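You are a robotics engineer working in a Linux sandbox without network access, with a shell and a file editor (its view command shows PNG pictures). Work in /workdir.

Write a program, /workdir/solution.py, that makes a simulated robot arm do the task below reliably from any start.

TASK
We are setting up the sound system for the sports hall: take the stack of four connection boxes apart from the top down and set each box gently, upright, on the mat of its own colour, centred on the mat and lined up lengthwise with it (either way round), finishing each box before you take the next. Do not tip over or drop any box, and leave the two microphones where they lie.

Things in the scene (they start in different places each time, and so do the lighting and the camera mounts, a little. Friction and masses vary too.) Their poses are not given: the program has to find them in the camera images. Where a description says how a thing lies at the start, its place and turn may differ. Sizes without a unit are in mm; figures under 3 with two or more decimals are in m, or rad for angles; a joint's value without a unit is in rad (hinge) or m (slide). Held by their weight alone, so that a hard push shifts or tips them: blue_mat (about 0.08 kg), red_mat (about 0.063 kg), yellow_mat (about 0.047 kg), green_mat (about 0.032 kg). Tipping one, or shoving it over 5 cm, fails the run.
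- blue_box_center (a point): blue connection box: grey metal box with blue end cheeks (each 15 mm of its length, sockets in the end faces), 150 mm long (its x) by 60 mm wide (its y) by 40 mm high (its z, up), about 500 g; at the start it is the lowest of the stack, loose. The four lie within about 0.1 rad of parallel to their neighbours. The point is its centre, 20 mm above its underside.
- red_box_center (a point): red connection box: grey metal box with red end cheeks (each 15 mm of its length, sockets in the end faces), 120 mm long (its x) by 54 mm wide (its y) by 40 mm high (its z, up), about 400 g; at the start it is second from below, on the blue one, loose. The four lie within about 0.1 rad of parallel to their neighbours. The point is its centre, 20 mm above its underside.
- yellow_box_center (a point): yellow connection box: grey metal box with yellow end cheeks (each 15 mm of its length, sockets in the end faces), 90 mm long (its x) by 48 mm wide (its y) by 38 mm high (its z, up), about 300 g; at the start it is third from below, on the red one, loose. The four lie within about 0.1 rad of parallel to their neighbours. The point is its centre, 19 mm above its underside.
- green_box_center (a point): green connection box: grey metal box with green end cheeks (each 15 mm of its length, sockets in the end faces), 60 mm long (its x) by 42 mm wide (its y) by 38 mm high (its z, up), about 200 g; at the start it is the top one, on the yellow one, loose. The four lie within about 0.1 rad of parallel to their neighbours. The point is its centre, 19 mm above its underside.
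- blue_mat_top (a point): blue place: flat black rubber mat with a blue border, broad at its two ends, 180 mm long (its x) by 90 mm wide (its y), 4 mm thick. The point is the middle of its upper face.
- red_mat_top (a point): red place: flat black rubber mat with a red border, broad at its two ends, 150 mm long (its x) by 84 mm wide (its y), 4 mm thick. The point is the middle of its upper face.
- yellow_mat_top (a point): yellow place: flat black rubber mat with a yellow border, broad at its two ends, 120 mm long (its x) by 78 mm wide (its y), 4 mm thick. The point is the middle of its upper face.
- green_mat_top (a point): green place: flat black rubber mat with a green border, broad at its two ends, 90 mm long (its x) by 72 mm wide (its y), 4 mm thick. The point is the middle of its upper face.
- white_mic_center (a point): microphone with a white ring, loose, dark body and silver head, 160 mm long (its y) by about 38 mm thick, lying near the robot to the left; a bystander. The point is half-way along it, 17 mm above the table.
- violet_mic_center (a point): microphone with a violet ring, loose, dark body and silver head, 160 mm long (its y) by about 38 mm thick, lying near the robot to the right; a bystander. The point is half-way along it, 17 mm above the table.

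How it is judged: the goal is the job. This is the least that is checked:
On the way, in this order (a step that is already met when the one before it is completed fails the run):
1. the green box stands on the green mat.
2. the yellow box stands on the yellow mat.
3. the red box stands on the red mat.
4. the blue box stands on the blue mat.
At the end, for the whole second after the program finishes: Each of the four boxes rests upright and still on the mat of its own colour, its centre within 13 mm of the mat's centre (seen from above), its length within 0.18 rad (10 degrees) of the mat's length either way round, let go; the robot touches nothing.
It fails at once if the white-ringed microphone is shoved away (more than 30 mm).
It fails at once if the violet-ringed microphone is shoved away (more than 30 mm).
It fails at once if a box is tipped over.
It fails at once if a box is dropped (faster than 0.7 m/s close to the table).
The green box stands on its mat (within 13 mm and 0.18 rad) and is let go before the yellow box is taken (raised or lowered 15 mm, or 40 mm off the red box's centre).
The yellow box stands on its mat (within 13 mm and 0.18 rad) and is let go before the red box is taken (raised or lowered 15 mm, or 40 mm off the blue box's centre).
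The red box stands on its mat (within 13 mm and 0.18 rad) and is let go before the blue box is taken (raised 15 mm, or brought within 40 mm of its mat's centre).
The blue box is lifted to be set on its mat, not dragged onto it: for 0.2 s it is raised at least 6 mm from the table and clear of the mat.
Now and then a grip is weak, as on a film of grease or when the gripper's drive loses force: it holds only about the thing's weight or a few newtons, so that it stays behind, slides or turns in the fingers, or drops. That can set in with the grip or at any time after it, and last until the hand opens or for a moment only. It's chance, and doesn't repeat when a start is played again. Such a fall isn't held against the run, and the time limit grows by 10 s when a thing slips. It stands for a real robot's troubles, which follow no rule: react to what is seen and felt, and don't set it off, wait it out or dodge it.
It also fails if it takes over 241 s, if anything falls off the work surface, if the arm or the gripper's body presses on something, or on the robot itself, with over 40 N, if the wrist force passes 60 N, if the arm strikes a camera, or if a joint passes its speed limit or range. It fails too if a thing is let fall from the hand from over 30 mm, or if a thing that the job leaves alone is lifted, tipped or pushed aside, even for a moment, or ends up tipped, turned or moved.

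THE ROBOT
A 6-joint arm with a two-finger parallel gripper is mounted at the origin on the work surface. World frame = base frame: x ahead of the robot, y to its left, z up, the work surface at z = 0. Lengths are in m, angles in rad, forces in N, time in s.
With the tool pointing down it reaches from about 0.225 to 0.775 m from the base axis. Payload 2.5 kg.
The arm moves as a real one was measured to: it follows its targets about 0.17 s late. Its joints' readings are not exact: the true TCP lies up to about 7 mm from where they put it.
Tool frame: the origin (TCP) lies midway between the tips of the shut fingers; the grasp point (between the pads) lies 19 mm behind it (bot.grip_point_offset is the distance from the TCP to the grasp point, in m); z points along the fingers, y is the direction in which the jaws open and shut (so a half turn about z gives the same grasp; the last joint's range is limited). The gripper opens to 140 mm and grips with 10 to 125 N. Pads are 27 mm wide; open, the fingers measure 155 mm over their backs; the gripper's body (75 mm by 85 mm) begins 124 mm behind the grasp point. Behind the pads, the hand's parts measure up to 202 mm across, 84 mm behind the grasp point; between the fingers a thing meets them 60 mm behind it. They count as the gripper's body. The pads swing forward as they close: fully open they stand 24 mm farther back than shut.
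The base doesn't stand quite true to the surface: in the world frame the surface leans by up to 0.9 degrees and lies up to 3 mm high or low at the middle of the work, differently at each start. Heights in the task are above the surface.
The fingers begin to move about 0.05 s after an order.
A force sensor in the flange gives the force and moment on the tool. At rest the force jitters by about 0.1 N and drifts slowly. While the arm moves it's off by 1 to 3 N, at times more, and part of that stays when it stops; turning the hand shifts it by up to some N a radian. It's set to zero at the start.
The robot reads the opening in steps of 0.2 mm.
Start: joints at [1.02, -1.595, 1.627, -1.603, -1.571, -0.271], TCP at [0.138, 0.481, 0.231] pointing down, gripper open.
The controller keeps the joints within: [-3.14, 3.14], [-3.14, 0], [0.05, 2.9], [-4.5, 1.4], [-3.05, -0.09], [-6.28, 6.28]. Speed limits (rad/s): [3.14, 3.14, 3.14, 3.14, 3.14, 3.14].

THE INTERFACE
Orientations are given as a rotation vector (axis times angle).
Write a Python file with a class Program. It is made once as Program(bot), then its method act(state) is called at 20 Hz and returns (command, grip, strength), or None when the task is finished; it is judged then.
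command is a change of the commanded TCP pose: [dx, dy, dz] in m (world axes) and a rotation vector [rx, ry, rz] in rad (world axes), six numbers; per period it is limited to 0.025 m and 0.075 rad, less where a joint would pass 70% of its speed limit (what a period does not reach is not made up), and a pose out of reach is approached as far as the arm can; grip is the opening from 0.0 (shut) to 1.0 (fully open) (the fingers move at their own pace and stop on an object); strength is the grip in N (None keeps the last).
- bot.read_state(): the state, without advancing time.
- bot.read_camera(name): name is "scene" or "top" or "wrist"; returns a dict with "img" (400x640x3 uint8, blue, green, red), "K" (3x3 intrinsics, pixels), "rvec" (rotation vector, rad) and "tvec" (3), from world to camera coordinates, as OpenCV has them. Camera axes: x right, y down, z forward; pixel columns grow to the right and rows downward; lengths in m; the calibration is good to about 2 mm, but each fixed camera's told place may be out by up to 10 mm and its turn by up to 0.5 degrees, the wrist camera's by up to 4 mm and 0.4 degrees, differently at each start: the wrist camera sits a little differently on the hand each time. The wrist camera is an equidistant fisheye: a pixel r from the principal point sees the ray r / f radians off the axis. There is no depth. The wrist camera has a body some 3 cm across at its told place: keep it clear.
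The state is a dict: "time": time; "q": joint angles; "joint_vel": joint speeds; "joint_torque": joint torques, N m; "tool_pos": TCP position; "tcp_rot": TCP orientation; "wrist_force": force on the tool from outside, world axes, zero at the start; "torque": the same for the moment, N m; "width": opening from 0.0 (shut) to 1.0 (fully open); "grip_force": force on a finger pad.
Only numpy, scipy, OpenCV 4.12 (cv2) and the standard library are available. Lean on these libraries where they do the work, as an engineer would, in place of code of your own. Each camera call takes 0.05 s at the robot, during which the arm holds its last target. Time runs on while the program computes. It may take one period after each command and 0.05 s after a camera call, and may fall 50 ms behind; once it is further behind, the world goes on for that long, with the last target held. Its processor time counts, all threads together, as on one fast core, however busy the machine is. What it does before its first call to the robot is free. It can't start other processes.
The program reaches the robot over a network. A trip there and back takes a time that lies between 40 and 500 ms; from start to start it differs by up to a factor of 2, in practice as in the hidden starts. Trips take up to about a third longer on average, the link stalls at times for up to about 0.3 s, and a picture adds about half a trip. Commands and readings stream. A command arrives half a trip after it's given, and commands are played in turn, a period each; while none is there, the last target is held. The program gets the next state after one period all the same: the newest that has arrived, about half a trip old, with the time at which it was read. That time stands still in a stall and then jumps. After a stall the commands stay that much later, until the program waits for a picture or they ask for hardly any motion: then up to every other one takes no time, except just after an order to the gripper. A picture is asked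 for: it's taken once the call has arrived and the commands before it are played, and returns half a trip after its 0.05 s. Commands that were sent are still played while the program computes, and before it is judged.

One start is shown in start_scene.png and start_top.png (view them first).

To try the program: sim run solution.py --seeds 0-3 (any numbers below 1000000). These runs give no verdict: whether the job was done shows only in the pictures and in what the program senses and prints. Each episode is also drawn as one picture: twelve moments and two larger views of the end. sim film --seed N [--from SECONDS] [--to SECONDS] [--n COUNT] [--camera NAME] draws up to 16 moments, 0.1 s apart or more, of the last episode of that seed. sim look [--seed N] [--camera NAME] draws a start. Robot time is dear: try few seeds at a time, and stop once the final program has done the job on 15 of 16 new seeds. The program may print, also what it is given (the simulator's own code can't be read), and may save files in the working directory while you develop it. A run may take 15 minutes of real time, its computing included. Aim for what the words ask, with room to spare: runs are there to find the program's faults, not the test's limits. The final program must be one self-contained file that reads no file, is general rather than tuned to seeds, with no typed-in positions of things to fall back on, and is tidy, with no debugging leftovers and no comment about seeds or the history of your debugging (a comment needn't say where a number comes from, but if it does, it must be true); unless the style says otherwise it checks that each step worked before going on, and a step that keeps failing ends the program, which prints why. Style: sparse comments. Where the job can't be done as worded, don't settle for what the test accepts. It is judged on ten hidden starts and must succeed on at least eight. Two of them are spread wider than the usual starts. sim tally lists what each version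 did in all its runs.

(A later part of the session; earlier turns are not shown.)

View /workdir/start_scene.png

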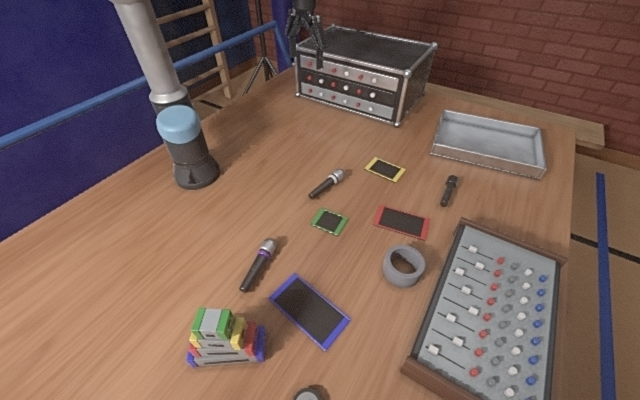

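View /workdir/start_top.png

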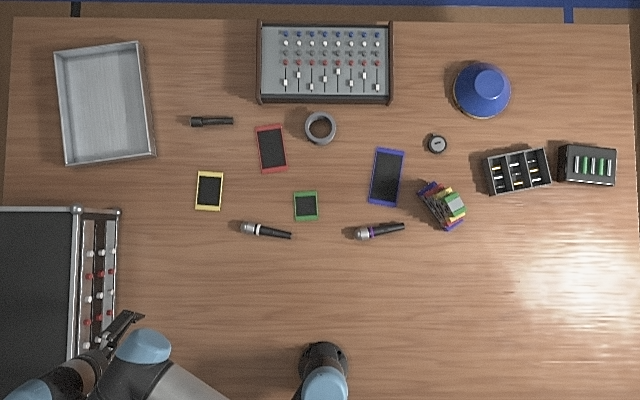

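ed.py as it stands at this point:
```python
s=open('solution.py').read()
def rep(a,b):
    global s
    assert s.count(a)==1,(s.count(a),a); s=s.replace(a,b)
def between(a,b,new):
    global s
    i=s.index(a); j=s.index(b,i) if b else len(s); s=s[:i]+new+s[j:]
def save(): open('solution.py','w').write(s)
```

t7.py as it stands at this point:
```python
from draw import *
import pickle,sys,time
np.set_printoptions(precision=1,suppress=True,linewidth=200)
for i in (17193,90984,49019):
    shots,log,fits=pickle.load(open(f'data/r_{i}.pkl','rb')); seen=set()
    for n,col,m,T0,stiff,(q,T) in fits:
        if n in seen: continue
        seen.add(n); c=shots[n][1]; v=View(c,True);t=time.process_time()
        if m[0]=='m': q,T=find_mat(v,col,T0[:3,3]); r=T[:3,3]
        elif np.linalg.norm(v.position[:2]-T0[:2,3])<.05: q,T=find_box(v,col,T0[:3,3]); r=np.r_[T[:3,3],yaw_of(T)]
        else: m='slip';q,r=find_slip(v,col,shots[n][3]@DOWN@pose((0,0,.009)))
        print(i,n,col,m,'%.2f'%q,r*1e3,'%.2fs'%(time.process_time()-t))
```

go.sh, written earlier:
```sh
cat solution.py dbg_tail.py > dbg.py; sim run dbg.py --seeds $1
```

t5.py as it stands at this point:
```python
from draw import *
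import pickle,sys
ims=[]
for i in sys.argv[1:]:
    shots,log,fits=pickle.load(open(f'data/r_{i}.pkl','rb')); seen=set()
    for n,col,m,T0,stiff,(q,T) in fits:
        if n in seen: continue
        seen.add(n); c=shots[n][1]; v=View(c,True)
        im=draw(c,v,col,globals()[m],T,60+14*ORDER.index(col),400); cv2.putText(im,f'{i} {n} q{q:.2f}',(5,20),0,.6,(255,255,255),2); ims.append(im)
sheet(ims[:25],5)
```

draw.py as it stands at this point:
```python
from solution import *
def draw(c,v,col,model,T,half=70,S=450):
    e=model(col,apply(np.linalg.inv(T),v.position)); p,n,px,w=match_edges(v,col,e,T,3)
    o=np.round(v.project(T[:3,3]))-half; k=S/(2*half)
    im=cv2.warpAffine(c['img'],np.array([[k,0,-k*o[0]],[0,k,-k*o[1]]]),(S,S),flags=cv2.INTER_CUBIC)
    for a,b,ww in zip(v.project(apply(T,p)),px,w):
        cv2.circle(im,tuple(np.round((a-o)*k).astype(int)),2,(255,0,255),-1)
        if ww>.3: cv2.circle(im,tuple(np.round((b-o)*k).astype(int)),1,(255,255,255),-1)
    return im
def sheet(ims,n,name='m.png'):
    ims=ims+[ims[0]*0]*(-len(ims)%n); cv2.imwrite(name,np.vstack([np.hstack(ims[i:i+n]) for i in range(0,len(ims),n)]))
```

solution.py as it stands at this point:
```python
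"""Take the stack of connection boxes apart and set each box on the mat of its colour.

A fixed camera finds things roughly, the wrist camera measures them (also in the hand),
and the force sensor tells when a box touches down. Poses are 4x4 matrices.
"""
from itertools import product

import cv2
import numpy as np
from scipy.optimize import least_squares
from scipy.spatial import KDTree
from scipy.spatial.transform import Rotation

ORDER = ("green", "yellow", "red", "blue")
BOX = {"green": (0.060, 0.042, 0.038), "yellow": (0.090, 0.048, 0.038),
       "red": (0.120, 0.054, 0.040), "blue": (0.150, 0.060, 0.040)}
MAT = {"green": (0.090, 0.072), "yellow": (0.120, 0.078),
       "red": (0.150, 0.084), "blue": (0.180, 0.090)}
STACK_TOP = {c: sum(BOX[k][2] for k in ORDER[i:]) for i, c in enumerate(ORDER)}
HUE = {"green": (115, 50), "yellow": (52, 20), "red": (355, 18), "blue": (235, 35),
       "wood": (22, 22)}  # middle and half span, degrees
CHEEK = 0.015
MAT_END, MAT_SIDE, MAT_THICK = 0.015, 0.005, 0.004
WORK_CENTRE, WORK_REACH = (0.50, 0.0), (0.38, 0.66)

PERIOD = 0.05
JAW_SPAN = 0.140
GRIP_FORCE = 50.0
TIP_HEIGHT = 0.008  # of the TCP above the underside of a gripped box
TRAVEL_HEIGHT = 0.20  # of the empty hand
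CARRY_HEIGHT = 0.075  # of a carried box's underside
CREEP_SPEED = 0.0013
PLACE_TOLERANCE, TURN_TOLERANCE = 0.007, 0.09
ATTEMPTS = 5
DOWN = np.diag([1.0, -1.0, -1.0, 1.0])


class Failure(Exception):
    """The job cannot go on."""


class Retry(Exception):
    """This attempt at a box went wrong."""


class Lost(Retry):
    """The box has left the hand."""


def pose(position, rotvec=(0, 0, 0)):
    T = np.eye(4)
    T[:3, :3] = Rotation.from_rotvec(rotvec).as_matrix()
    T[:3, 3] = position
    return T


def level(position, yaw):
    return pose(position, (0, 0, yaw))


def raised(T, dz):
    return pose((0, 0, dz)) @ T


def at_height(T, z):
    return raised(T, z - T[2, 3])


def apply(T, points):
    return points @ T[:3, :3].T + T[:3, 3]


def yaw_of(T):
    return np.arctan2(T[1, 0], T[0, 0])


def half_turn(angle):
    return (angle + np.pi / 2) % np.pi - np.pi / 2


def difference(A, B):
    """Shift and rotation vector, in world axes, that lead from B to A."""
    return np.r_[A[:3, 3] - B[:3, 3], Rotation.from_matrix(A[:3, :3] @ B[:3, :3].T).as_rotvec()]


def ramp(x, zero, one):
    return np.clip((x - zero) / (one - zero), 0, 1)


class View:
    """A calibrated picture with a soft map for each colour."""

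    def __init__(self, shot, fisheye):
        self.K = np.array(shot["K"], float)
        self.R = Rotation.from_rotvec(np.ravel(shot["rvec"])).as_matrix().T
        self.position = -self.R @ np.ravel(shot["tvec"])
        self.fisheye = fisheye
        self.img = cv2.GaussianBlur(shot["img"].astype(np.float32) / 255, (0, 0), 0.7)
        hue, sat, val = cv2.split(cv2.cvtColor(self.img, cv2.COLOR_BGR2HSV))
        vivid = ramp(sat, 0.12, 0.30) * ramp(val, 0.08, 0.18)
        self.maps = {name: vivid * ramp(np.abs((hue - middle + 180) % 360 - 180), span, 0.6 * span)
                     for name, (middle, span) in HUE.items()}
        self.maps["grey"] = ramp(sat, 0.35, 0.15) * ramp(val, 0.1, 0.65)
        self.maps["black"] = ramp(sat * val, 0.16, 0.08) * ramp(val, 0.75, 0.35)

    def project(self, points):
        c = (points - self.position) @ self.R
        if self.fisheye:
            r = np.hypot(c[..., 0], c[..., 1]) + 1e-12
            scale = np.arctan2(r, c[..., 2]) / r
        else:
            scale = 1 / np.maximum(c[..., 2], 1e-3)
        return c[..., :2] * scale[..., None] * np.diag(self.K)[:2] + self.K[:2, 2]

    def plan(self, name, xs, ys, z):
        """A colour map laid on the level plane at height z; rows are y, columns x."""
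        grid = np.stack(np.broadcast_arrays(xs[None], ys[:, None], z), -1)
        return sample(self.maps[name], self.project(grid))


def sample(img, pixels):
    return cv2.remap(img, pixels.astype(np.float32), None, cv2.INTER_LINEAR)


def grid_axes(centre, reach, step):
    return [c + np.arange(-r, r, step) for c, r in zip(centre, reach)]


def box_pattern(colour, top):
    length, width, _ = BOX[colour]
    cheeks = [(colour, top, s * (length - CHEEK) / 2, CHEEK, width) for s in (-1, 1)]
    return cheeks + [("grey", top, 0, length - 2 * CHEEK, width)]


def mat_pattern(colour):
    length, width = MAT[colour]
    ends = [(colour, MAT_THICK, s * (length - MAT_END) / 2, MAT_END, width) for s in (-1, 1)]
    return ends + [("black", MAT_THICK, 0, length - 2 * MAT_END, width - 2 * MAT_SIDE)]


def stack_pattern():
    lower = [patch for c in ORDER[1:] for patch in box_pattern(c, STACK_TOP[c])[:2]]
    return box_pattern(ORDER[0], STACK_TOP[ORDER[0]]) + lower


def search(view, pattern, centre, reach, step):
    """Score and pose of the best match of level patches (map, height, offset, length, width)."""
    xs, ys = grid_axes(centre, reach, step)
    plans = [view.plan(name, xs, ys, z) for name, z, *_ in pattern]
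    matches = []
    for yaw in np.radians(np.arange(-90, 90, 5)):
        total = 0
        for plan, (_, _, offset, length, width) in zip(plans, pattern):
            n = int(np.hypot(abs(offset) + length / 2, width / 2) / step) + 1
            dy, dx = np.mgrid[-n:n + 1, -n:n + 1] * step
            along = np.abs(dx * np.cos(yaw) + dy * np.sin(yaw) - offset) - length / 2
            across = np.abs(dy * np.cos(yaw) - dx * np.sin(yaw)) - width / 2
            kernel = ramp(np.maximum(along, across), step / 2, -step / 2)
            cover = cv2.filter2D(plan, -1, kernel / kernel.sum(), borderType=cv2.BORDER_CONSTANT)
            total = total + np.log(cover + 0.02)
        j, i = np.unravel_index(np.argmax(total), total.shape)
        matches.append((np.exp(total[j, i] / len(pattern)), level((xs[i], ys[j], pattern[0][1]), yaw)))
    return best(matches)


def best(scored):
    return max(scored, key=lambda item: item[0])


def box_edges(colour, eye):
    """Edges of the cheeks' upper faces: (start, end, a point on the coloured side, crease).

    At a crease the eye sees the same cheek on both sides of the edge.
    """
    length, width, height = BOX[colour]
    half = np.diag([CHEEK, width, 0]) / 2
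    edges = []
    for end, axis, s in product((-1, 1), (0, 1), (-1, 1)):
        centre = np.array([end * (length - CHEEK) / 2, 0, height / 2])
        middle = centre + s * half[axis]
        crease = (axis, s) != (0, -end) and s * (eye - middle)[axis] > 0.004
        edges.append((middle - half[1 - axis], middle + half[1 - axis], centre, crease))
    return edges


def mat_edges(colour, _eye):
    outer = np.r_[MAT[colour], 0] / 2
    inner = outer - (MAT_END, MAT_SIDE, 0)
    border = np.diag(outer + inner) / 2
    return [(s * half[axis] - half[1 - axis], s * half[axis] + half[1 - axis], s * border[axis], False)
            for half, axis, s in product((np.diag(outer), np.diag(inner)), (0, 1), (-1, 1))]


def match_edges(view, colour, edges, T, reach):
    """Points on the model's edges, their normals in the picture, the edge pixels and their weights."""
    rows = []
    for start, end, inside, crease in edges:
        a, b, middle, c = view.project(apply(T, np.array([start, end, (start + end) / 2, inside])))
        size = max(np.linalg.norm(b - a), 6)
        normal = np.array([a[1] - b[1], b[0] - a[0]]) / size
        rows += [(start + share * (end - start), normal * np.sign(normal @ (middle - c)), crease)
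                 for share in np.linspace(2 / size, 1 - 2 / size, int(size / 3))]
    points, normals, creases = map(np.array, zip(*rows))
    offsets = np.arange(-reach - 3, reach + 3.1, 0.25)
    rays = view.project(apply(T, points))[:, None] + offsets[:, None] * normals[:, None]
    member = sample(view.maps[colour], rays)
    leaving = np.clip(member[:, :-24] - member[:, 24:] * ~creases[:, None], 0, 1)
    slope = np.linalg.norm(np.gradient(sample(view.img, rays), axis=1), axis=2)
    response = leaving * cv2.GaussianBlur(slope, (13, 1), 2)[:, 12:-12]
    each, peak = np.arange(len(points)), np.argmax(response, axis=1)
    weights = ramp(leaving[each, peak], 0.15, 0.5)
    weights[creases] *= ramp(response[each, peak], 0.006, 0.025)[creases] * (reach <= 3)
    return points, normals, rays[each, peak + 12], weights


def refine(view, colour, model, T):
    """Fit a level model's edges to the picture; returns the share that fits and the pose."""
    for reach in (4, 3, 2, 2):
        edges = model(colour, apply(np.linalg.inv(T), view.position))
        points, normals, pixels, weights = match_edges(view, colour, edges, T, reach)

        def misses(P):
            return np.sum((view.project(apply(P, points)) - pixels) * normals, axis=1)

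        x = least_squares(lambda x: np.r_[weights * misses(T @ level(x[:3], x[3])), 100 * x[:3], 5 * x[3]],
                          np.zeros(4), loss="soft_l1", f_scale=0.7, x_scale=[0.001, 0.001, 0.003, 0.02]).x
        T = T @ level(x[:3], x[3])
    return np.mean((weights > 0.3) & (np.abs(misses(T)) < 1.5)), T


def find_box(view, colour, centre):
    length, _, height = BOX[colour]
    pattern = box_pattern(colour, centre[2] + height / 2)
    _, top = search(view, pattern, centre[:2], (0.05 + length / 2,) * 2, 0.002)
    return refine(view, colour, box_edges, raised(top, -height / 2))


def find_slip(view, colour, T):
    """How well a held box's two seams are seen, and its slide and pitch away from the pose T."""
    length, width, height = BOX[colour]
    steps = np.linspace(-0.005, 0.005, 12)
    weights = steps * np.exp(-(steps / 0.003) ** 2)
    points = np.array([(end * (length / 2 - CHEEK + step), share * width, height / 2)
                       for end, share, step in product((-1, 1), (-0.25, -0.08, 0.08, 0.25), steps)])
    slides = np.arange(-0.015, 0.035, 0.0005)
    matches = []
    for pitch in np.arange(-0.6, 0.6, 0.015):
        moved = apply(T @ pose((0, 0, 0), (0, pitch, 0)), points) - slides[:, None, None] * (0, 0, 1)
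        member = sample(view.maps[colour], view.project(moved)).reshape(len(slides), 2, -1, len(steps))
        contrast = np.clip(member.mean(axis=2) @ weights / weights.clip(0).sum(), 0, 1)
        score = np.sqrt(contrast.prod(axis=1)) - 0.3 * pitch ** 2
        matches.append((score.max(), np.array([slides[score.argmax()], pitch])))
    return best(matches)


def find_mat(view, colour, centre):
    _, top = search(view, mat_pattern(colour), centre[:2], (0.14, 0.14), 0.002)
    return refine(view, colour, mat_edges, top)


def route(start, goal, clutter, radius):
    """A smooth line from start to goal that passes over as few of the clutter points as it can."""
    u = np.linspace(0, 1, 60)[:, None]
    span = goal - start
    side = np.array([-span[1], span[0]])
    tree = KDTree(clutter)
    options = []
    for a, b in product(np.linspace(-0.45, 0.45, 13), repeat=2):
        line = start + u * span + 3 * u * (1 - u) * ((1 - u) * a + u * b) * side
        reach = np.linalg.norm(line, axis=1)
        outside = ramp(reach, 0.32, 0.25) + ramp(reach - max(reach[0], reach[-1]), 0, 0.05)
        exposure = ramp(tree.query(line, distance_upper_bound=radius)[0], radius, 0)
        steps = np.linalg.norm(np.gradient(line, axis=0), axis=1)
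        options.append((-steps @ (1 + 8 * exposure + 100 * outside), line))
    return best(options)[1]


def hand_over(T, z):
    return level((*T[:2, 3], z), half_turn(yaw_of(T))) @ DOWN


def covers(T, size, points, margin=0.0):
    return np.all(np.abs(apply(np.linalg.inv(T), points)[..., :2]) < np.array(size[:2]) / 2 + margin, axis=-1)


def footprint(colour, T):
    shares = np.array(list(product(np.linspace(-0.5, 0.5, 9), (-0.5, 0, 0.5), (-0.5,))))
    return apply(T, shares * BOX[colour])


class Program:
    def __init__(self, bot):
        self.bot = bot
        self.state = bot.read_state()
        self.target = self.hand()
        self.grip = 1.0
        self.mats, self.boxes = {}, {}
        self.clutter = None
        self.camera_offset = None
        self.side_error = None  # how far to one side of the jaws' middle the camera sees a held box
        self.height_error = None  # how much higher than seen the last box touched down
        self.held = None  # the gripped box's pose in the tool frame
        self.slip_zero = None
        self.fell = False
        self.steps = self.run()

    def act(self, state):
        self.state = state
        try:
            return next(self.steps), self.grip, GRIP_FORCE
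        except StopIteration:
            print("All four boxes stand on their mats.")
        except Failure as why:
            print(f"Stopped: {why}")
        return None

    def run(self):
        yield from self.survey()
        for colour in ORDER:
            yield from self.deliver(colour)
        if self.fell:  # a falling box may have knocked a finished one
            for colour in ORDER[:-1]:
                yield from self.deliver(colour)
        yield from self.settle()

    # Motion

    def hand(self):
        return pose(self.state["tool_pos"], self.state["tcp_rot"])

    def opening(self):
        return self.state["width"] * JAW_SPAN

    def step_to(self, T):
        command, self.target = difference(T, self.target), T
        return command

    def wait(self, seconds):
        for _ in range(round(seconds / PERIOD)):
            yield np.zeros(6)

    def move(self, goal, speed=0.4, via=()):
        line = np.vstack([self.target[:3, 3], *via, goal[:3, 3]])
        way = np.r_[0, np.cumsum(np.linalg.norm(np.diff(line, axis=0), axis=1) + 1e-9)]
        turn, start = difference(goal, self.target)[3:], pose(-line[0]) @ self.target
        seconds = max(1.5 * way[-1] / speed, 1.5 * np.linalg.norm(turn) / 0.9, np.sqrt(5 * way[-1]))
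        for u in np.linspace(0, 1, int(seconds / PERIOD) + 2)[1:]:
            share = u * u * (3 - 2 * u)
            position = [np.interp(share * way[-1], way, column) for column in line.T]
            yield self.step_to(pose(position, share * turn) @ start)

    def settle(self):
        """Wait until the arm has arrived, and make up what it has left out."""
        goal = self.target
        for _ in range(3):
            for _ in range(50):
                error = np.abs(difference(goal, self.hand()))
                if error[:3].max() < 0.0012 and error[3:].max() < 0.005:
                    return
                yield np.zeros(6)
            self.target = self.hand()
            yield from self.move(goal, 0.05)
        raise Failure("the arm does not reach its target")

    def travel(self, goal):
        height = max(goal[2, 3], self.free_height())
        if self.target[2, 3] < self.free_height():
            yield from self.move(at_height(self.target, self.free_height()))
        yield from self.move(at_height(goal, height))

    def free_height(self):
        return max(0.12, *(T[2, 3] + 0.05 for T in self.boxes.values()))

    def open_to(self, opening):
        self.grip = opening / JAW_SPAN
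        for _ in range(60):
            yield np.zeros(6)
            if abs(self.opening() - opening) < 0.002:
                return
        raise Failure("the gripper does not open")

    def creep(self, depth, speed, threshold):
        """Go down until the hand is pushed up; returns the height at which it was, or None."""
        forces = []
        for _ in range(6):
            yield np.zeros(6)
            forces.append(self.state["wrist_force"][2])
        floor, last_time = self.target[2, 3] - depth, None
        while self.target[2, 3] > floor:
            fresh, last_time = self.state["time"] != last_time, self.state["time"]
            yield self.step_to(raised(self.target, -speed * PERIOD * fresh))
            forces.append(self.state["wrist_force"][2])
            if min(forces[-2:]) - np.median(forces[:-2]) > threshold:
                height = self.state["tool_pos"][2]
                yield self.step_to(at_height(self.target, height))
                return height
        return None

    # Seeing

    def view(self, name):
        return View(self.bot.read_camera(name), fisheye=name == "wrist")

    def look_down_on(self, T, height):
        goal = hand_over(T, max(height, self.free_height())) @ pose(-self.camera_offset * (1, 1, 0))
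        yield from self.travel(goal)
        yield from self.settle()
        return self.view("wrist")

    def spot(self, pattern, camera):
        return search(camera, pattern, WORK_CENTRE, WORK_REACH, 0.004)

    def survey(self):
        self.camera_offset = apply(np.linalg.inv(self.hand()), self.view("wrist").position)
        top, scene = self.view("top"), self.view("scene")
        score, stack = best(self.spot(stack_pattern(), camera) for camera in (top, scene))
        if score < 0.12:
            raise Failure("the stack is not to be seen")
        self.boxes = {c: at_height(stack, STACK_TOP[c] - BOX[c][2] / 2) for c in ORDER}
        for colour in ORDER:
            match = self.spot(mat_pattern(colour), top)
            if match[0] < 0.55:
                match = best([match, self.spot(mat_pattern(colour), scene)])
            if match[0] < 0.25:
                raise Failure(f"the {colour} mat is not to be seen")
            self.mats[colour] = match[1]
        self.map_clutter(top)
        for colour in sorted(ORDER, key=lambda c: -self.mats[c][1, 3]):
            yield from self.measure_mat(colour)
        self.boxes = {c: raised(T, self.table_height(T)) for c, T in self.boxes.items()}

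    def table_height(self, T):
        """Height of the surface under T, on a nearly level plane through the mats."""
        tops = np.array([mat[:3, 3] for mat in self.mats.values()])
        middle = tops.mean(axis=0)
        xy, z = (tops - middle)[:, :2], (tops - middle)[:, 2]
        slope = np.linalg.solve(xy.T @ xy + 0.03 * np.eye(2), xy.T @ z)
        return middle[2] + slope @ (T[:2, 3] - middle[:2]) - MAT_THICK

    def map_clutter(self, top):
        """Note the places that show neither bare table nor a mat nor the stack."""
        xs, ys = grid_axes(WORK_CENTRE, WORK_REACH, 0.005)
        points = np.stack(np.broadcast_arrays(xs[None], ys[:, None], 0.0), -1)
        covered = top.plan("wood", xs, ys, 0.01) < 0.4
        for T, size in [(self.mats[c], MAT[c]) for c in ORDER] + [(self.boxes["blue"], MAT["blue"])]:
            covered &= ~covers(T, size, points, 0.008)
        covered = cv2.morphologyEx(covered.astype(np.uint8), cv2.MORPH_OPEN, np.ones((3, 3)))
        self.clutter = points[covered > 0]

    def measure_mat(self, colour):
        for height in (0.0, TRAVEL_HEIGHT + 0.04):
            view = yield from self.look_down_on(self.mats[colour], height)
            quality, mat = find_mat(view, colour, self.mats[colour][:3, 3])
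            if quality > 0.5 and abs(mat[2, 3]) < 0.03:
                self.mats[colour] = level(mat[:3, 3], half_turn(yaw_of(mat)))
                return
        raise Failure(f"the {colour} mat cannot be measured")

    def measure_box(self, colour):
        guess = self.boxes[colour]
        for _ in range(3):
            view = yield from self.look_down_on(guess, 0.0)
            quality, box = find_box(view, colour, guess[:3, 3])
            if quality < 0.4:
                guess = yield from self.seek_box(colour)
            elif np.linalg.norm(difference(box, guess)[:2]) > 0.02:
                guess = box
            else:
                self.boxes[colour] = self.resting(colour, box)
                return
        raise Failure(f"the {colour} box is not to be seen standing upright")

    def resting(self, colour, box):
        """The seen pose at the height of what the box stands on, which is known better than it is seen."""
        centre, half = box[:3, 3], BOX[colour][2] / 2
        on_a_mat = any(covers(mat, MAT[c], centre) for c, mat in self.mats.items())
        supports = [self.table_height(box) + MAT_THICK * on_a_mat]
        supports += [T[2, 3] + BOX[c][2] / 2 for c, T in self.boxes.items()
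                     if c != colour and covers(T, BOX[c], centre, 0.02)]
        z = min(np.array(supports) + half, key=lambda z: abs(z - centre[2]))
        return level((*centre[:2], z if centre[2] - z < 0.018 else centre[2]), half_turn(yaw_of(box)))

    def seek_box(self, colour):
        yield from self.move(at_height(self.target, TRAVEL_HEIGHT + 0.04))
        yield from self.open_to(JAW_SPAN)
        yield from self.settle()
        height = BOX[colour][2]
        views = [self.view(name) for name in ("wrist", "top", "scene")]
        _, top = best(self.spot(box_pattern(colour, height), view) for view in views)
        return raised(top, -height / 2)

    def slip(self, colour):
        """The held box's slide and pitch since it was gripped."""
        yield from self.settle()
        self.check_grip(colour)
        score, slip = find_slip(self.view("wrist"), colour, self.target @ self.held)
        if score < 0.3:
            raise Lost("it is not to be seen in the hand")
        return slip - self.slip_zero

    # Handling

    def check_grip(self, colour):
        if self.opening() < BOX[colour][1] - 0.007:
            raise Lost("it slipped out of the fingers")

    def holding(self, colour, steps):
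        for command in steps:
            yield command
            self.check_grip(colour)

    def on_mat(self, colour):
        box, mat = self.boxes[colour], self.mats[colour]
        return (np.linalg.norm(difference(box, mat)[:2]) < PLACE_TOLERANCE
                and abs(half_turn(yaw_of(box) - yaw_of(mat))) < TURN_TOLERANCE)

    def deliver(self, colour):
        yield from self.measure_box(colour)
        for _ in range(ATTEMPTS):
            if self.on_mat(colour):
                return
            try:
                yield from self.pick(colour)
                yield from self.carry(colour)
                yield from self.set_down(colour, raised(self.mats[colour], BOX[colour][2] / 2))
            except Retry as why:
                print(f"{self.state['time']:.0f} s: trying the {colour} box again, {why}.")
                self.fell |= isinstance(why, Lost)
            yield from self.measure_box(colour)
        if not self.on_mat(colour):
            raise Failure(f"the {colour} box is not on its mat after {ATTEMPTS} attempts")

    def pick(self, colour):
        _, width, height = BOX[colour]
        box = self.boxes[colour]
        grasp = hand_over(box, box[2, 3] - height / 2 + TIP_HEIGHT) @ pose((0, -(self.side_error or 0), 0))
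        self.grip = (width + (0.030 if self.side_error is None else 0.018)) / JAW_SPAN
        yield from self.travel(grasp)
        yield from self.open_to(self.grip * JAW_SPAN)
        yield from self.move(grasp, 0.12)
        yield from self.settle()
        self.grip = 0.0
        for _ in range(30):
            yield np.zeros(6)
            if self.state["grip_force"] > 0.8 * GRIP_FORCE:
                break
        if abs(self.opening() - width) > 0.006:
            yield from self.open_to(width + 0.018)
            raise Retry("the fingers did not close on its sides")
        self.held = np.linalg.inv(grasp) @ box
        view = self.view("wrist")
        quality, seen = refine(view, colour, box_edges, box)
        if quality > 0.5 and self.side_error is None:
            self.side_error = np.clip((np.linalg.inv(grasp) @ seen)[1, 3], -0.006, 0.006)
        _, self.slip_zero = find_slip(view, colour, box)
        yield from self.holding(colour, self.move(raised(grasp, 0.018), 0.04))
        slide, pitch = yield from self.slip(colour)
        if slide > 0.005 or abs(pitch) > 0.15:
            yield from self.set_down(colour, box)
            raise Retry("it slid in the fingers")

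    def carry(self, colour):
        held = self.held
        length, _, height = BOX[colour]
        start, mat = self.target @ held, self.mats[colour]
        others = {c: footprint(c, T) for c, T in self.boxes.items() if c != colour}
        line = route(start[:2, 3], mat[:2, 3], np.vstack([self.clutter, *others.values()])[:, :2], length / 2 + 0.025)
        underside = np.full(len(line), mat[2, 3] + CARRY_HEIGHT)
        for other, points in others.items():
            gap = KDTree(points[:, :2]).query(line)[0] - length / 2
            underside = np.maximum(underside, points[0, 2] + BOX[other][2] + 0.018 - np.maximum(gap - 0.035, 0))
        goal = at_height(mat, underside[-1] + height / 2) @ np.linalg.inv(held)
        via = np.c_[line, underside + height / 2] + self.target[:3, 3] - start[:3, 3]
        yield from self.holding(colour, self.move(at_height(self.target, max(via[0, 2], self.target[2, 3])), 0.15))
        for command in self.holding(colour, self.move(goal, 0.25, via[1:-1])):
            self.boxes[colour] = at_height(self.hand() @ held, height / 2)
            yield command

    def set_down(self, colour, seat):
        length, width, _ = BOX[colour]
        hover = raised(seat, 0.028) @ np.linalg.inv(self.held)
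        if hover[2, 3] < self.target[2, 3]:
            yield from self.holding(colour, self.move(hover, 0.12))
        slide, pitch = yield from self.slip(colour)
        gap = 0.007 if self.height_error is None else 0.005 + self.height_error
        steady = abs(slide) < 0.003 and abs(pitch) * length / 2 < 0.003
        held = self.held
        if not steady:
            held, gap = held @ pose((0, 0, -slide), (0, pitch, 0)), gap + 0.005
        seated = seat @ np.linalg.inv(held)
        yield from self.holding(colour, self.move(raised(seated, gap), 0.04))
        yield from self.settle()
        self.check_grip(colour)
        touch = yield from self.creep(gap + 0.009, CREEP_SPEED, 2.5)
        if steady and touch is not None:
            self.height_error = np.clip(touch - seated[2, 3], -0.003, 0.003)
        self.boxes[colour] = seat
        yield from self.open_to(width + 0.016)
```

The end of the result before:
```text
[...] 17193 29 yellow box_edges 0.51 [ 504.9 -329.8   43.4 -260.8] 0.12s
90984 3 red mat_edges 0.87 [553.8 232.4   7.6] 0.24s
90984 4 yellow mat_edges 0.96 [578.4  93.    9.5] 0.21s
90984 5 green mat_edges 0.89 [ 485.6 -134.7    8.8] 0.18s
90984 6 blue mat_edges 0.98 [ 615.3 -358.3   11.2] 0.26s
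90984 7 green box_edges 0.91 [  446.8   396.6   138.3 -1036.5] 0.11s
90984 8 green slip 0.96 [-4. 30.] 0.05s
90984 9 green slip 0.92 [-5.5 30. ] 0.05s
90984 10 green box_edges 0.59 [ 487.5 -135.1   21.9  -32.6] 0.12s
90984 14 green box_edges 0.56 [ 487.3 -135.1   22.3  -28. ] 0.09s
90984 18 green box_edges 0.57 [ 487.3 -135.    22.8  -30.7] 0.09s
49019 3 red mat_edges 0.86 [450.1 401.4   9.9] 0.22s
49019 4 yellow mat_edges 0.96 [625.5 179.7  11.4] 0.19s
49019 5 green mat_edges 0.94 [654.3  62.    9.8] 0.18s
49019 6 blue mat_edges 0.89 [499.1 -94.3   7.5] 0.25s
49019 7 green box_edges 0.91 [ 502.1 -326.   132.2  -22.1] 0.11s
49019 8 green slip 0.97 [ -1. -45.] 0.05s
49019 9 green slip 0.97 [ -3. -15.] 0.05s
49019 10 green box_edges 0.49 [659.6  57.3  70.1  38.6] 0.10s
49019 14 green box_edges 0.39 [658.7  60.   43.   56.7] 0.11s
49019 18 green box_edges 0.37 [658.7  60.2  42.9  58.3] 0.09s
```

```bash
cd /workdir; python3 - <<'E'
from ed import *
rep('''for c, T in self.boxes.items()}

    def table_height''','''for c, T in self.boxes.items()}
        yield from self.measure_box(ORDER[0])
        self.boxes = {c: at_height(self.boxes[ORDER[0]], T[2, 3]) for c, T in self.boxes.items()}

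    def table_height''')
save()
E
bash go.sh 0-3
```

```text
seed 0: ran (167.95 s, 5.54 s of it while the program computed)
  peaks (forces smoothed over 0.04 s; joint_speed as a share of its limit): {'wrist_N': 16.41, 'joint_speed': 0.41}
  printed:
    8.0 mat blue q0.97 [527.7 451.4  18.9]
    10.6 mat red q0.92 [613.5 193.1  14.5]
    13.1 mat green q0.92 [ 535.4 -135.8   12.5]
    15.3 mat yellow q0.96 [ 510.8 -329.3   11.2]
    18.5 green q0.96 [475.9 106.3 148. ] -0.61
    19.8 green q0.97 [475.9 106.1 148. ] -0.61
    24.7  slip [  0.5 -15. ] zero [ 1. 45.] w 40.0
    28.3  slip [  0.5 -30. ] zero [ 1. 45.] w 40.0
    35.3  creep 5.7 mm, z 21.8
    37.9 green q0.56 ON MAT [-0.6 -1.2 19.2  4.6]
    40.2 yellow q0.99 [475.6 107.5 110. ] -0.65
    44.9  slip [  0. -15.] zero [  3.5 -15. ] w 46.0
    49.9  slip [  1. -30.] zero [  3.5 -15. ] w 46.0
    56.1  creep 4.8 mm, z 20.7
    58.6 yellow q0.49 ON MAT [-0.4  0.6 18.9  3. ]
    61.5 red q0.96 [471.6 107.3  71. ] -0.68
    66.4  slip [0. 0.] zero [  3.5 -15. ] w 52.2
    69.6  slip [ -0.5 -15. ] zero [  3.5 -15. ] w 52.2
    74.7  creep 3.4 mm, z 25.6
    77.1 red q0.50 ON MAT [-0.7  6.2 43.  -8.4]
    79.7 blue q1.00 [470.8 108.   31.1] -0.65
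    84.8  slip [ -0.5 -15. ] zero [  3. -15.] w 58.1
    89.2  slip [  0. -15.] zero [  3. -15.] w 58.1
    97.2  creep 6.9 mm, z 28.0
    99.6 blue q0.52 ON MAT [ 1.5  7.4 19.1 -0.1]
    104.8  slip [  0. -15.] zero [  2. -15.] w 58.1
    107.2  slip [ -0.5 -15. ] zero [  2. -15.] w 58.1
    114.2  creep 6.3 mm, z 26.7
    116.8 blue q0.51 ON MAT [ 1.5  7.4 19.1  0.5]
    122.0  slip [  0. -15.] zero [  1.5 -15. ] w 58.1
    124.4  slip [  0. -15.] zero [  1.5 -15. ] w 58.1
    130.6  creep 5.0 mm, z 26.7
    133.0 blue q0.51 ON MAT [ 1.5  7.5 19.1  0.7]
    138.3  slip [0.5 0. ] zero [  1. -30.] w 58.1
    140.7  slip [0.5 0. ] zero [  1. -30.] w 58.1
    146.9  creep 5.0 mm, z 26.7
    149.3 blue q0.51 ON MAT [ 1.5  7.5 19.1  0.3]
    154.7  slip [  0. -15.] zero [  1. -30.] w 58.1
    157.2  slip [  0. -15.] zero [  1. -30.] w 58.1
    163.4  creep 5.0 mm, z 26.7
    165.8 blue q0.51 ON MAT [ 1.5  7.5 19.1  0.2]
    Stopped: the blue box is not on its mat after 5 attempts
    id 17193
seed 1: ran (124.81 s, 3.62 s of it while the program computed)
  peaks (forces smoothed over 0.04 s; joint_speed as a share of its limit): {'wrist_N': 15.27, 'joint_speed': 0.5}
  printed:
    7.2 mat red q0.88 [553.9 232.4   7.6]
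    9.6 mat yellow q0.97 [578.4  93.    9.5]
    12.3 mat green q0.90 [ 485.6 -134.8    8.4]
    15.1 mat blue q0.98 [ 615.3 -358.3   11.3]
    20.0 green q0.93 [446.8 396.6 139.9] -1.03
    21.7 green q0.88 [446.9 396.9 139.9] -1.04
    27.6  slip [0.5 0. ] zero [-2.5 45. ] w 40.4
    33.7  slip [0. 0.] zero [-2.5 45. ] w 40.4
    43.6  creep 8.9 mm, z 14.6
    46.5 green q0.54 ON MAT [ 0.3  1.7 19.9 -1.1]
    50.3 yellow q0.88 [444.1 395.8 101.9] -1.09
    56.1  slip [0.5 0. ] zero [  0. -15.] w 46.3
    60.2  slip [-1.  0.] zero [  0. -15.] w 46.3
    68.6  creep 6.9 mm, z 13.7
    71.4 yellow q0.49 ON MAT [-0.   0.1 18.2  2.5]
    74.7 red q0.96 [442.8 395.3  62.9] -1.18
    80.5  slip [ 1. 15.] zero [-0.5  0. ] w 52.3
    84.9  slip [-0.5  0. ] zero [-0.5  0. ] w 52.3
    90.8  creep 3.5 mm, z 14.0
    93.7 red q0.42 ON MAT [-0.   1.5 43.8 -6.2]
    96.8 blue q0.95 [445.5 396.6  22.9] -1.23
    103.0  slip [0.5 0. ] zero [ 1. 15.] w 58.3
    110.5  slip [-1.  0.] zero [ 1. 15.] w 58.3
    119.6  creep 7.8 mm, z 15.0
    122.4 blue q0.43 ON MAT [ 0.3  0.3 19.4 -2.6]
    All four boxes stand on their mats.
    id 90984
seed 2: ran (139.62 s, 3.26 s of it while the program computed)
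  peaks (forces smoothed over 0.04 s; joint_speed as a share of its limit): {'wrist_N': 18.26, 'joint_speed': 0.36}
  printed:
    6.4 mat red q0.87 [450.1 401.4   9.7]
    8.9 mat yellow q0.96 [625.5 179.8  11.4]
    11.1 mat green q0.94 [654.3  62.    9.6]
    13.4 mat blue q0.91 [499.1 -94.3   7.5]
    16.1 green q0.91 [ 502.2 -325.9  140.3] -0.02
    17.6 green q0.91 [ 502.1 -325.9  140.3] -0.02
    22.6  slip [  0.5 -15. ] zero [  6.5 -15. ] w 40.0
    27.1  slip [-2. 30.] zero [  6.5 -15. ] w 40.0
    33.1  creep 4.0 mm, z 20.6
    35.8 green q0.54 ON MAT [ 0.5 -1.5 19.2 -0.8]
    38.7 yellow q1.00 [ 504.1 -328.4  102.3] -0.09
    43.7  slip [0. 0.] zero [  6. -45.] w 46.0
    49.0  slip [0. 0.] zero [  6. -45.] w 46.0
    55.9  creep 5.6 mm, z 21.8
    58.4 yellow q0.46 ON MAT [ 0.2 -1.  17.7  0.7]
    61.7 red q0.95 [ 504.5 -329.3   63.3] -0.01
    66.8  slip [  0. -15.] zero [  6. -15.] w 52.2
    73.4  slip [0. 0.] zero [  6. -15.] w 52.2
    76.9  creep 1.5 mm, z 23.6
    79.5 red q0.45 ON MAT [-0.9 -4.  45.  19.5]
    83.5 blue q0.98 [ 502.5 -330.8   23.2] -0.10
    89.1  slip [ -0.5 -15. ] zero [  5. -15.] w 58.1
    93.0  slip [ -0.5 -15. ] zero [  5. -15.] w 58.1
    100.0  creep 5.8 mm, z 17.6
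    102.5 blue q0.49 ON MAT [-1.8 -7.1 20.7  9.2]
    108.1  slip [ -1. -15.] zero [  4.5 -15. ] w 58.1
    110.7  slip [ -1. -15.] zero [  4.5 -15. ] w 58.1
    117.7  creep 5.7 mm, z 17.0
    120.3 blue q0.48 ON MAT [-1.8 -6.9 20.7  4.9]
    126.0  slip [ -1. -15.] zero [  4.5 -15. ] w 58.1
    128.5  slip [ -1. -15.] zero [  4.5 -15. ] w 58.1
    134.9  creep 5.0 mm, z 17.0
    137.4 blue q0.50 ON MAT [ -1.6  -6.   20.7 -12.7]
    All four boxes stand on their mats.
    id 49019
seed 3: ran (96.11 s, 5.62 s of it while the program computed)
  peaks (forces smoothed over 0.04 s; joint_speed as a share of its limit): {'wrist_N': 12.31, 'joint_speed': 0.25}
  printed:
    5.5 mat green q0.99 [449.9 440.8  10.8]
    7.8 mat blue q0.92 [657.8 192.7  12.7]
    10.0 mat yellow q0.97 [461.7   0.4   9. ]
    12.6 mat red q0.98 [ 541.1 -390.5    5.1]
    14.8 green q0.96 [ 672.6 -256.6  140.9] -0.25
    16.1 green q0.93 [ 672.5 -256.7  140.9] -0.25
    20.4  slip [0. 0.] zero [  1. -45.] w 40.2
    26.5  slip [-3.5 60. ] zero [  1. -45.] w 40.2
    36.8  creep 10.5 mm, z 16.8
    39.3 green q0.54 ON MAT [ 1.4  0.3 20.  10. ]
    42.8 yellow q1.00 [ 672.  -258.8  102.9] -0.34
    47.3  slip [  0.5 -15. ] zero [ -1. -45.] w 46.2
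    51.1  slip [  0. -15.] zero [ -1. -45.] w 46.2
    62.2  creep 11.5 mm, z 12.5
    64.5 yellow q0.50 ON MAT [-0.8 -0.1 18.5  0.5]
    66.8 red q0.97 [ 673.3 -257.4   63.9] -0.38
    71.4  slip [0. 0.] zero [ -1. -45.] w 52.3
    74.5  slip [0. 0.] zero [ -1. -45.] w 52.3
    78.0  creep 1.6 mm, z 13.5
    Stopped: the red box is not to be seen standing upright
    id 71244
seed 0 drawn, picture: /workdir/pics/film_21_0.png
seed 1 drawn, picture: /workdir/pics/film_21_1.png
seed 2 drawn, picture: /workdir/pics/film_21_2.png
seed 3 drawn, picture: /workdir/pics/film_21_3.png
4 run
```

```bash
cd /workdir; cat > t5.py <<'E'
from draw import *
import pickle,sys
ims=[]
for i in sys.argv[1:]:
    shots,log,fits=pickle.load(open(f'data/r_{i}.pkl','rb')); seen=set()
    for n,col,m,T0,stiff,(q,T) in fits:
        c=shots[n][1]; v=View(c,True)
        if col in seen or q>.6 or np.linalg.norm(v.position[:2]-T0[:2,3])>.05: continue
        seen.add(col)
        im=draw(c,v,col,globals()[m],T,60+14*ORDER.index(col),400); cv2.putText(im,f'{i} {n} q{q:.2f}',(5,20),0,.6,(255,255,255),2); ims.append(im)
sheet(ims[:16],4)
E
python3 t5.py 17193 90984 49019 71244
```

View /workdir/m.png

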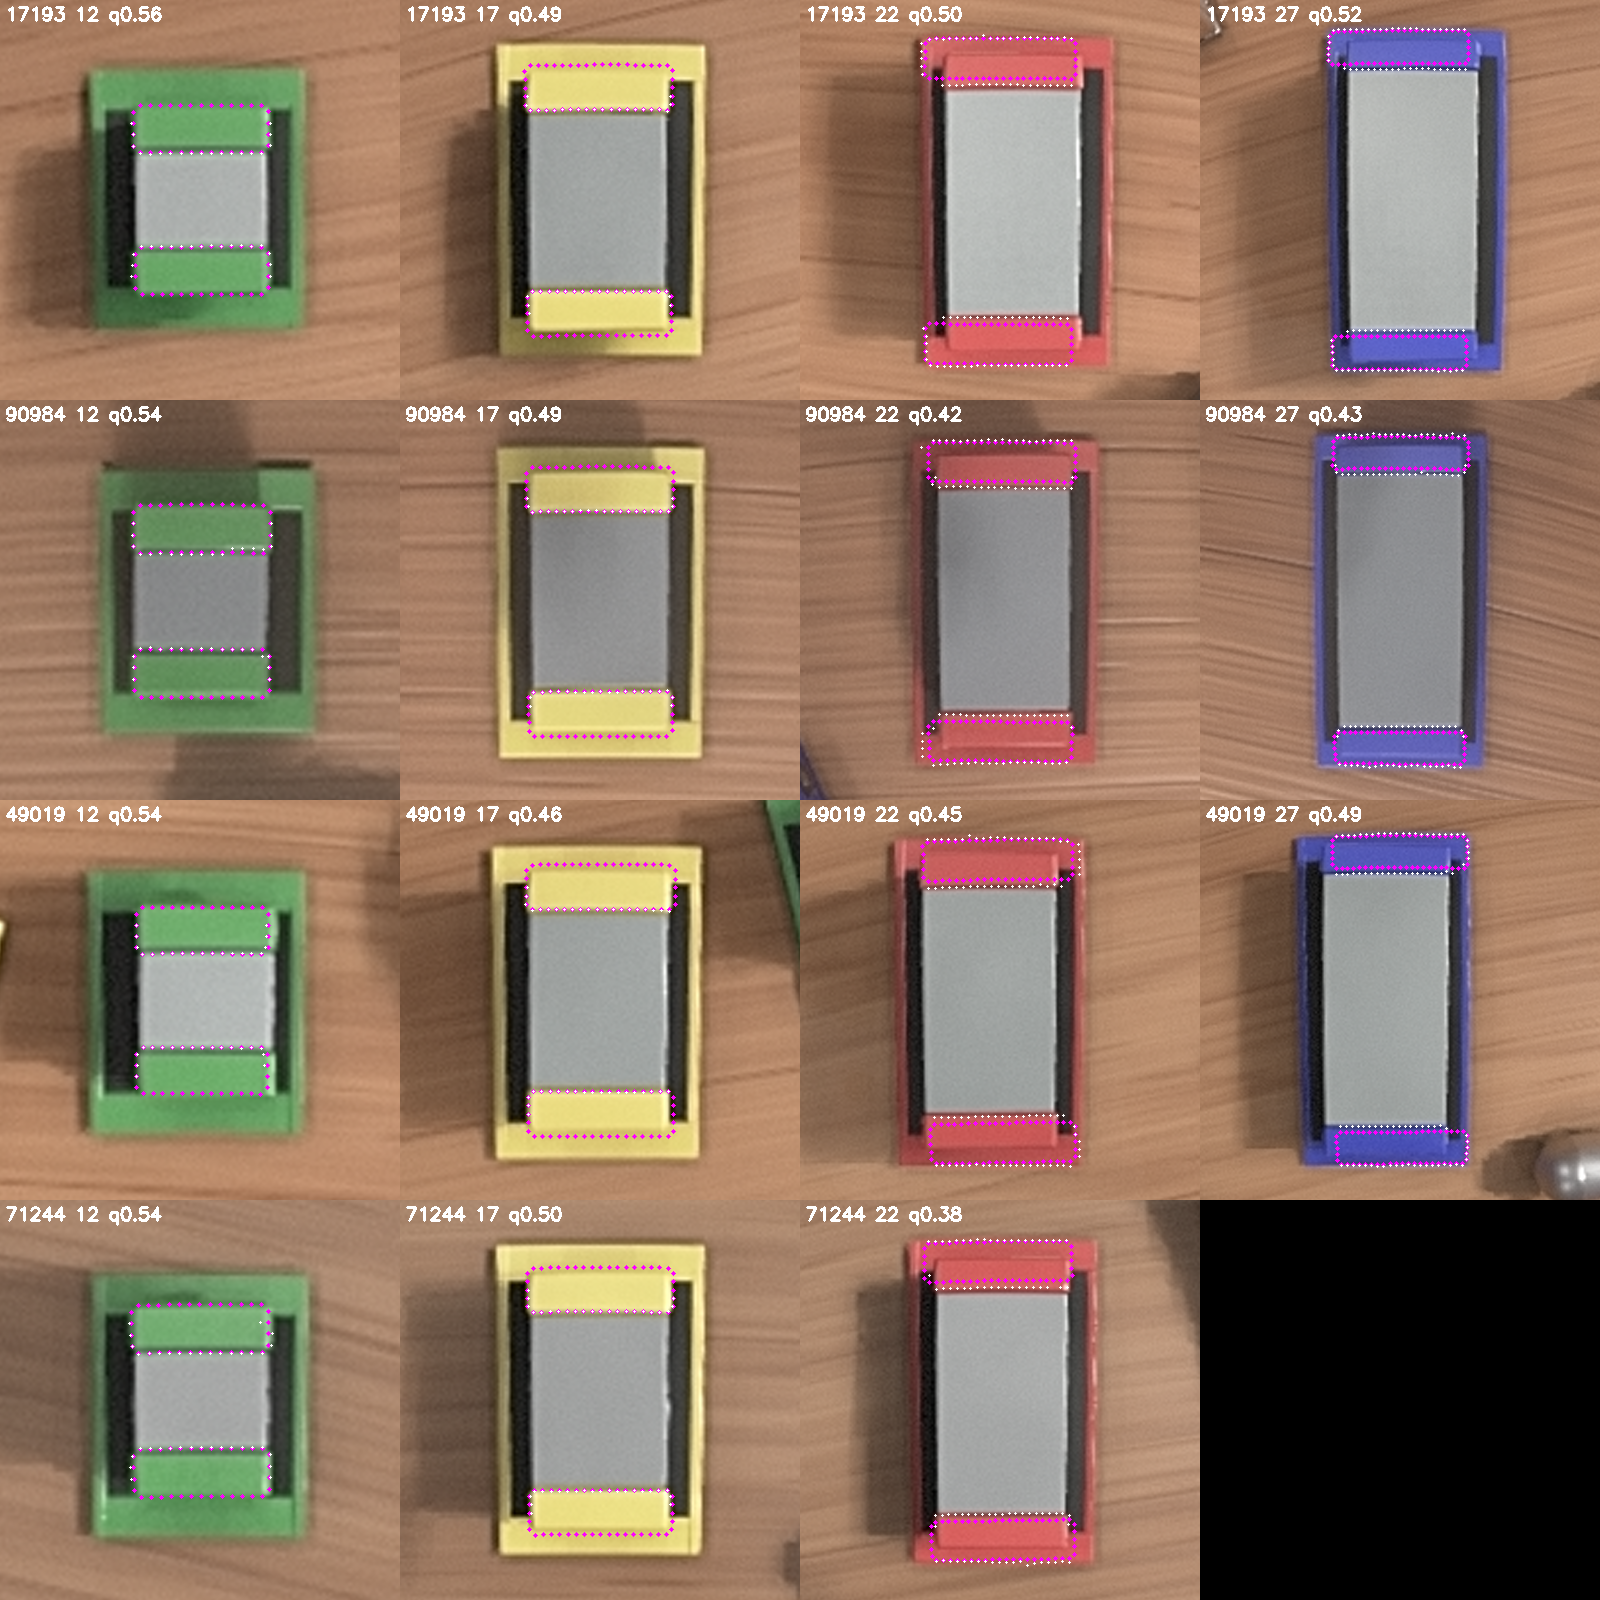

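```bash
cd /workdir; python3 - <<'E'
from ed import *
between('def box_edges','    offsets = np.arange','''def rectangle(centre, length, width):
    """Each side's outward direction, start and end."""
    half = np.diag([length, width, 0]) / 2
    for axis, s in product((0, 1), (-1, 1)):
        middle = centre + s * half[axis]
        yield s * np.eye(3)[axis], middle - half[1 - axis], middle + half[1 - axis]


def cheek_edges(colour, eye):
    length, width, height = BOX[colour]
    return [Edge(colour, out, a, b, out[0] != -end and out @ (eye - a) > 0.004) for end in (-1, 1)
            for out, a, b in rectangle((end * (length - CHEEK) / 2, 0, height / 2), CHEEK, width)]


def body_edges(colour, _eye):
    length, width, height = BOX[colour]
    return [Edge(colour, -out, a, b) if out[0] else Edge("grey", out, a, b)
            for out, a, b in rectangle((0, 0, height / 2), length - 2 * CHEEK, width)]


def mat_edges(colour, _eye):
    length, width = MAT[colour]
    inner = rectangle(0, length - 2 * MAT_END, width - 2 * MAT_SIDE)
    return ([Edge(colour, out, a, b) for out, a, b in rectangle(0, length, width)]
            + [Edge(colour, -out, a, b) for out, a, b in inner])


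def match_edges(view, edges, T, reach):
    """Points on the model's edges, their normals in the picture, the edge pixels and their weights."""
    rows = []
    for name, out, start, end, crease in edges:
        a, b, c = view.project(apply(T, np.array([start, end, start + 0.005 * out])))
        size = max(np.linalg.norm(b - a), 6)
        normal = np.array([a[1] - b[1], b[0] - a[0]]) / size
        rows += [(name, start + share * (end - start), normal * np.sign(normal @ (c - a)), crease)
                 for share in np.linspace(2 / size, 1 - 2 / size, int(size / 3))]
    names, points, normals, creases = map(np.array, zip(*rows))
''')
rep('    member = sample(view.maps[colour], rays)\n','    member = sum(sample(view.maps[name], rays) * (names == name)[:, None] for name in set(names))\n')
rep('match_edges(view, colour, edges, T, reach)','match_edges(view, edges, T, reach)')
rep('from itertools','from collections import namedtuple\nfrom itertools')
rep('''

class Failure''','''
# The named colour ends at an edge, unless it is a crease between two faces of that colour.
Edge = namedtuple("Edge", "name outward start end crease", defaults=[False])


class Failure''')
rep('''    return refine(view, colour, box_edges, raised(top, -height / 2))
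''','''    guess = raised(top, -height / 2)
    match = refine(view, colour, cheek_edges, guess)
    if match[0] < 0.7:  # on its mat, a box's cheeks merge with the border
        match = best([match, refine(view, colour, body_edges, guess)])
    return match
''')
rep('refine(view, colour, box_edges, box)','refine(view, colour, cheek_edges, box)')
save()
E
sed -i 's/match_edges(v,col,e/match_edges(v,e/' draw.py
cat > t7.py <<'E'
from draw import *
import pickle,sys,time
np.set_printoptions(precision=1,suppress=True,linewidth=200)
touch={17193:(21.8,20.7,25.6,28),90984:(14.6,13.7,14,15),49019:(20.6,21.8,23.6,17.6),71244:(16.8,12.5,13.5,np.nan)}
var={'all':range(8),'inner':(4,5,6,7),'noouterside':(0,1,4,5,6,7),'outer':(0,1,2,3)}
res={k:[] for k in var}
for i in touch:
    shots,log,fits=pickle.load(open(f'data/r_{i}.pkl','rb')); seen=set(); z={k:{} for k in var}; M={}
    for n,col,m,T0,stiff,(q,T) in fits:
        c=shots[n][1]; v=View(c,True)
        if m[0]=='m':
            M[col]=T
            for k,ix in var.items(): z[k][col]=refine(v,col,lambda c,e:[mat_edges(c,e)[j] for j in ix],T0)[1][2,3]*1e3
        elif np.linalg.norm(v.position[:2]-M[col][:2,3])<.02 and col not in seen:
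            seen.add(col); q,T=find_box(v,col,M[col][:3,3]+[0,0,.02]); print(i,col,'%.2f'%q,difference(T,M[col])*1e3)
    for k in var: res[k].append([t-8-z[k][c] for c,t in zip(ORDER,touch[i])])
for k in var: r=np.array(res[k]); print(k,np.nanstd(r,1).mean());print(r)
E
python3 t7.py
```

```text
17193 green 1.00 [-0.6 -1.2  4.5  0.   0.  11.7]
17193 yellow 1.00 [-0.3  1.1 18.3  0.   0.   0.7]
17193 red 1.00 [-0.7  1.2 14.2  0.   0.   0.4]
17193 blue 1.00 [ 0.   1.6 12.6  0.   0.  -1.5]
90984 green 0.91 [0.3 2.1 7.1 0.  0.  1.4]
90984 yellow 1.00 [-0.   0.3 17.   0.   0.   0.5]
90984 red 1.00 [ 0.6  0.3 14.7  0.   0.   6.4]
90984 blue 0.99 [ 0.1  0.3 11.1  0.   0.   2.6]
49019 green 1.00 [ 0.6 -3.   6.6  0.   0.  -5. ]
49019 yellow 1.00 [ 0.3 -0.2 18.2  0.   0.  -3.2]
49019 red 1.00 [ 0.3 -0.2 16.5  0.   0.   4.3]
49019 blue 1.00 [-0.2 -0.4 13.7  0.   0.  -2.4]
71244 green 1.00 [1.5 0.  4.3 0.  0.  5. ]
71244 yellow 1.00 [-0.9  0.3 16.9  0.   0.   0.3]
71244 red 1.00 [-0.6  0.5 15.9  0.   0.  -1.9]
all 1.3789793208573466
[[ 1.3  1.5  3.1  1.1]
 [-1.8 -3.8 -1.6 -4.3]
 [ 3.   2.4  5.9  2.1]
 [-2.  -4.5  0.4  nan]]
inner 2.6388629637752046
[[ -5.4   2.    0.7  -0.8]
 [ -8.5  -2.8  -6.1  -5. ]
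 [ -3.3   3.7   3.4   0.6]
 [-10.5  -4.   -4.7   nan]]
noouterside 0.9548562541976922
[[-1.   1.5  2.3  0.5]
 [-4.4 -3.6 -3.3 -3.2]
 [ 1.6  2.9  4.1  1.8]
 [-4.3 -4.  -1.8  nan]]
outer 2.8407178418916756
[[ 4.8  1.3  5.5  2.4]
 [ 2.7 -4.3  1.6 -3.6]
 [ 4.7  1.7  9.2  3. ]
 [ 1.6 -4.7  4.1  nan]]
```

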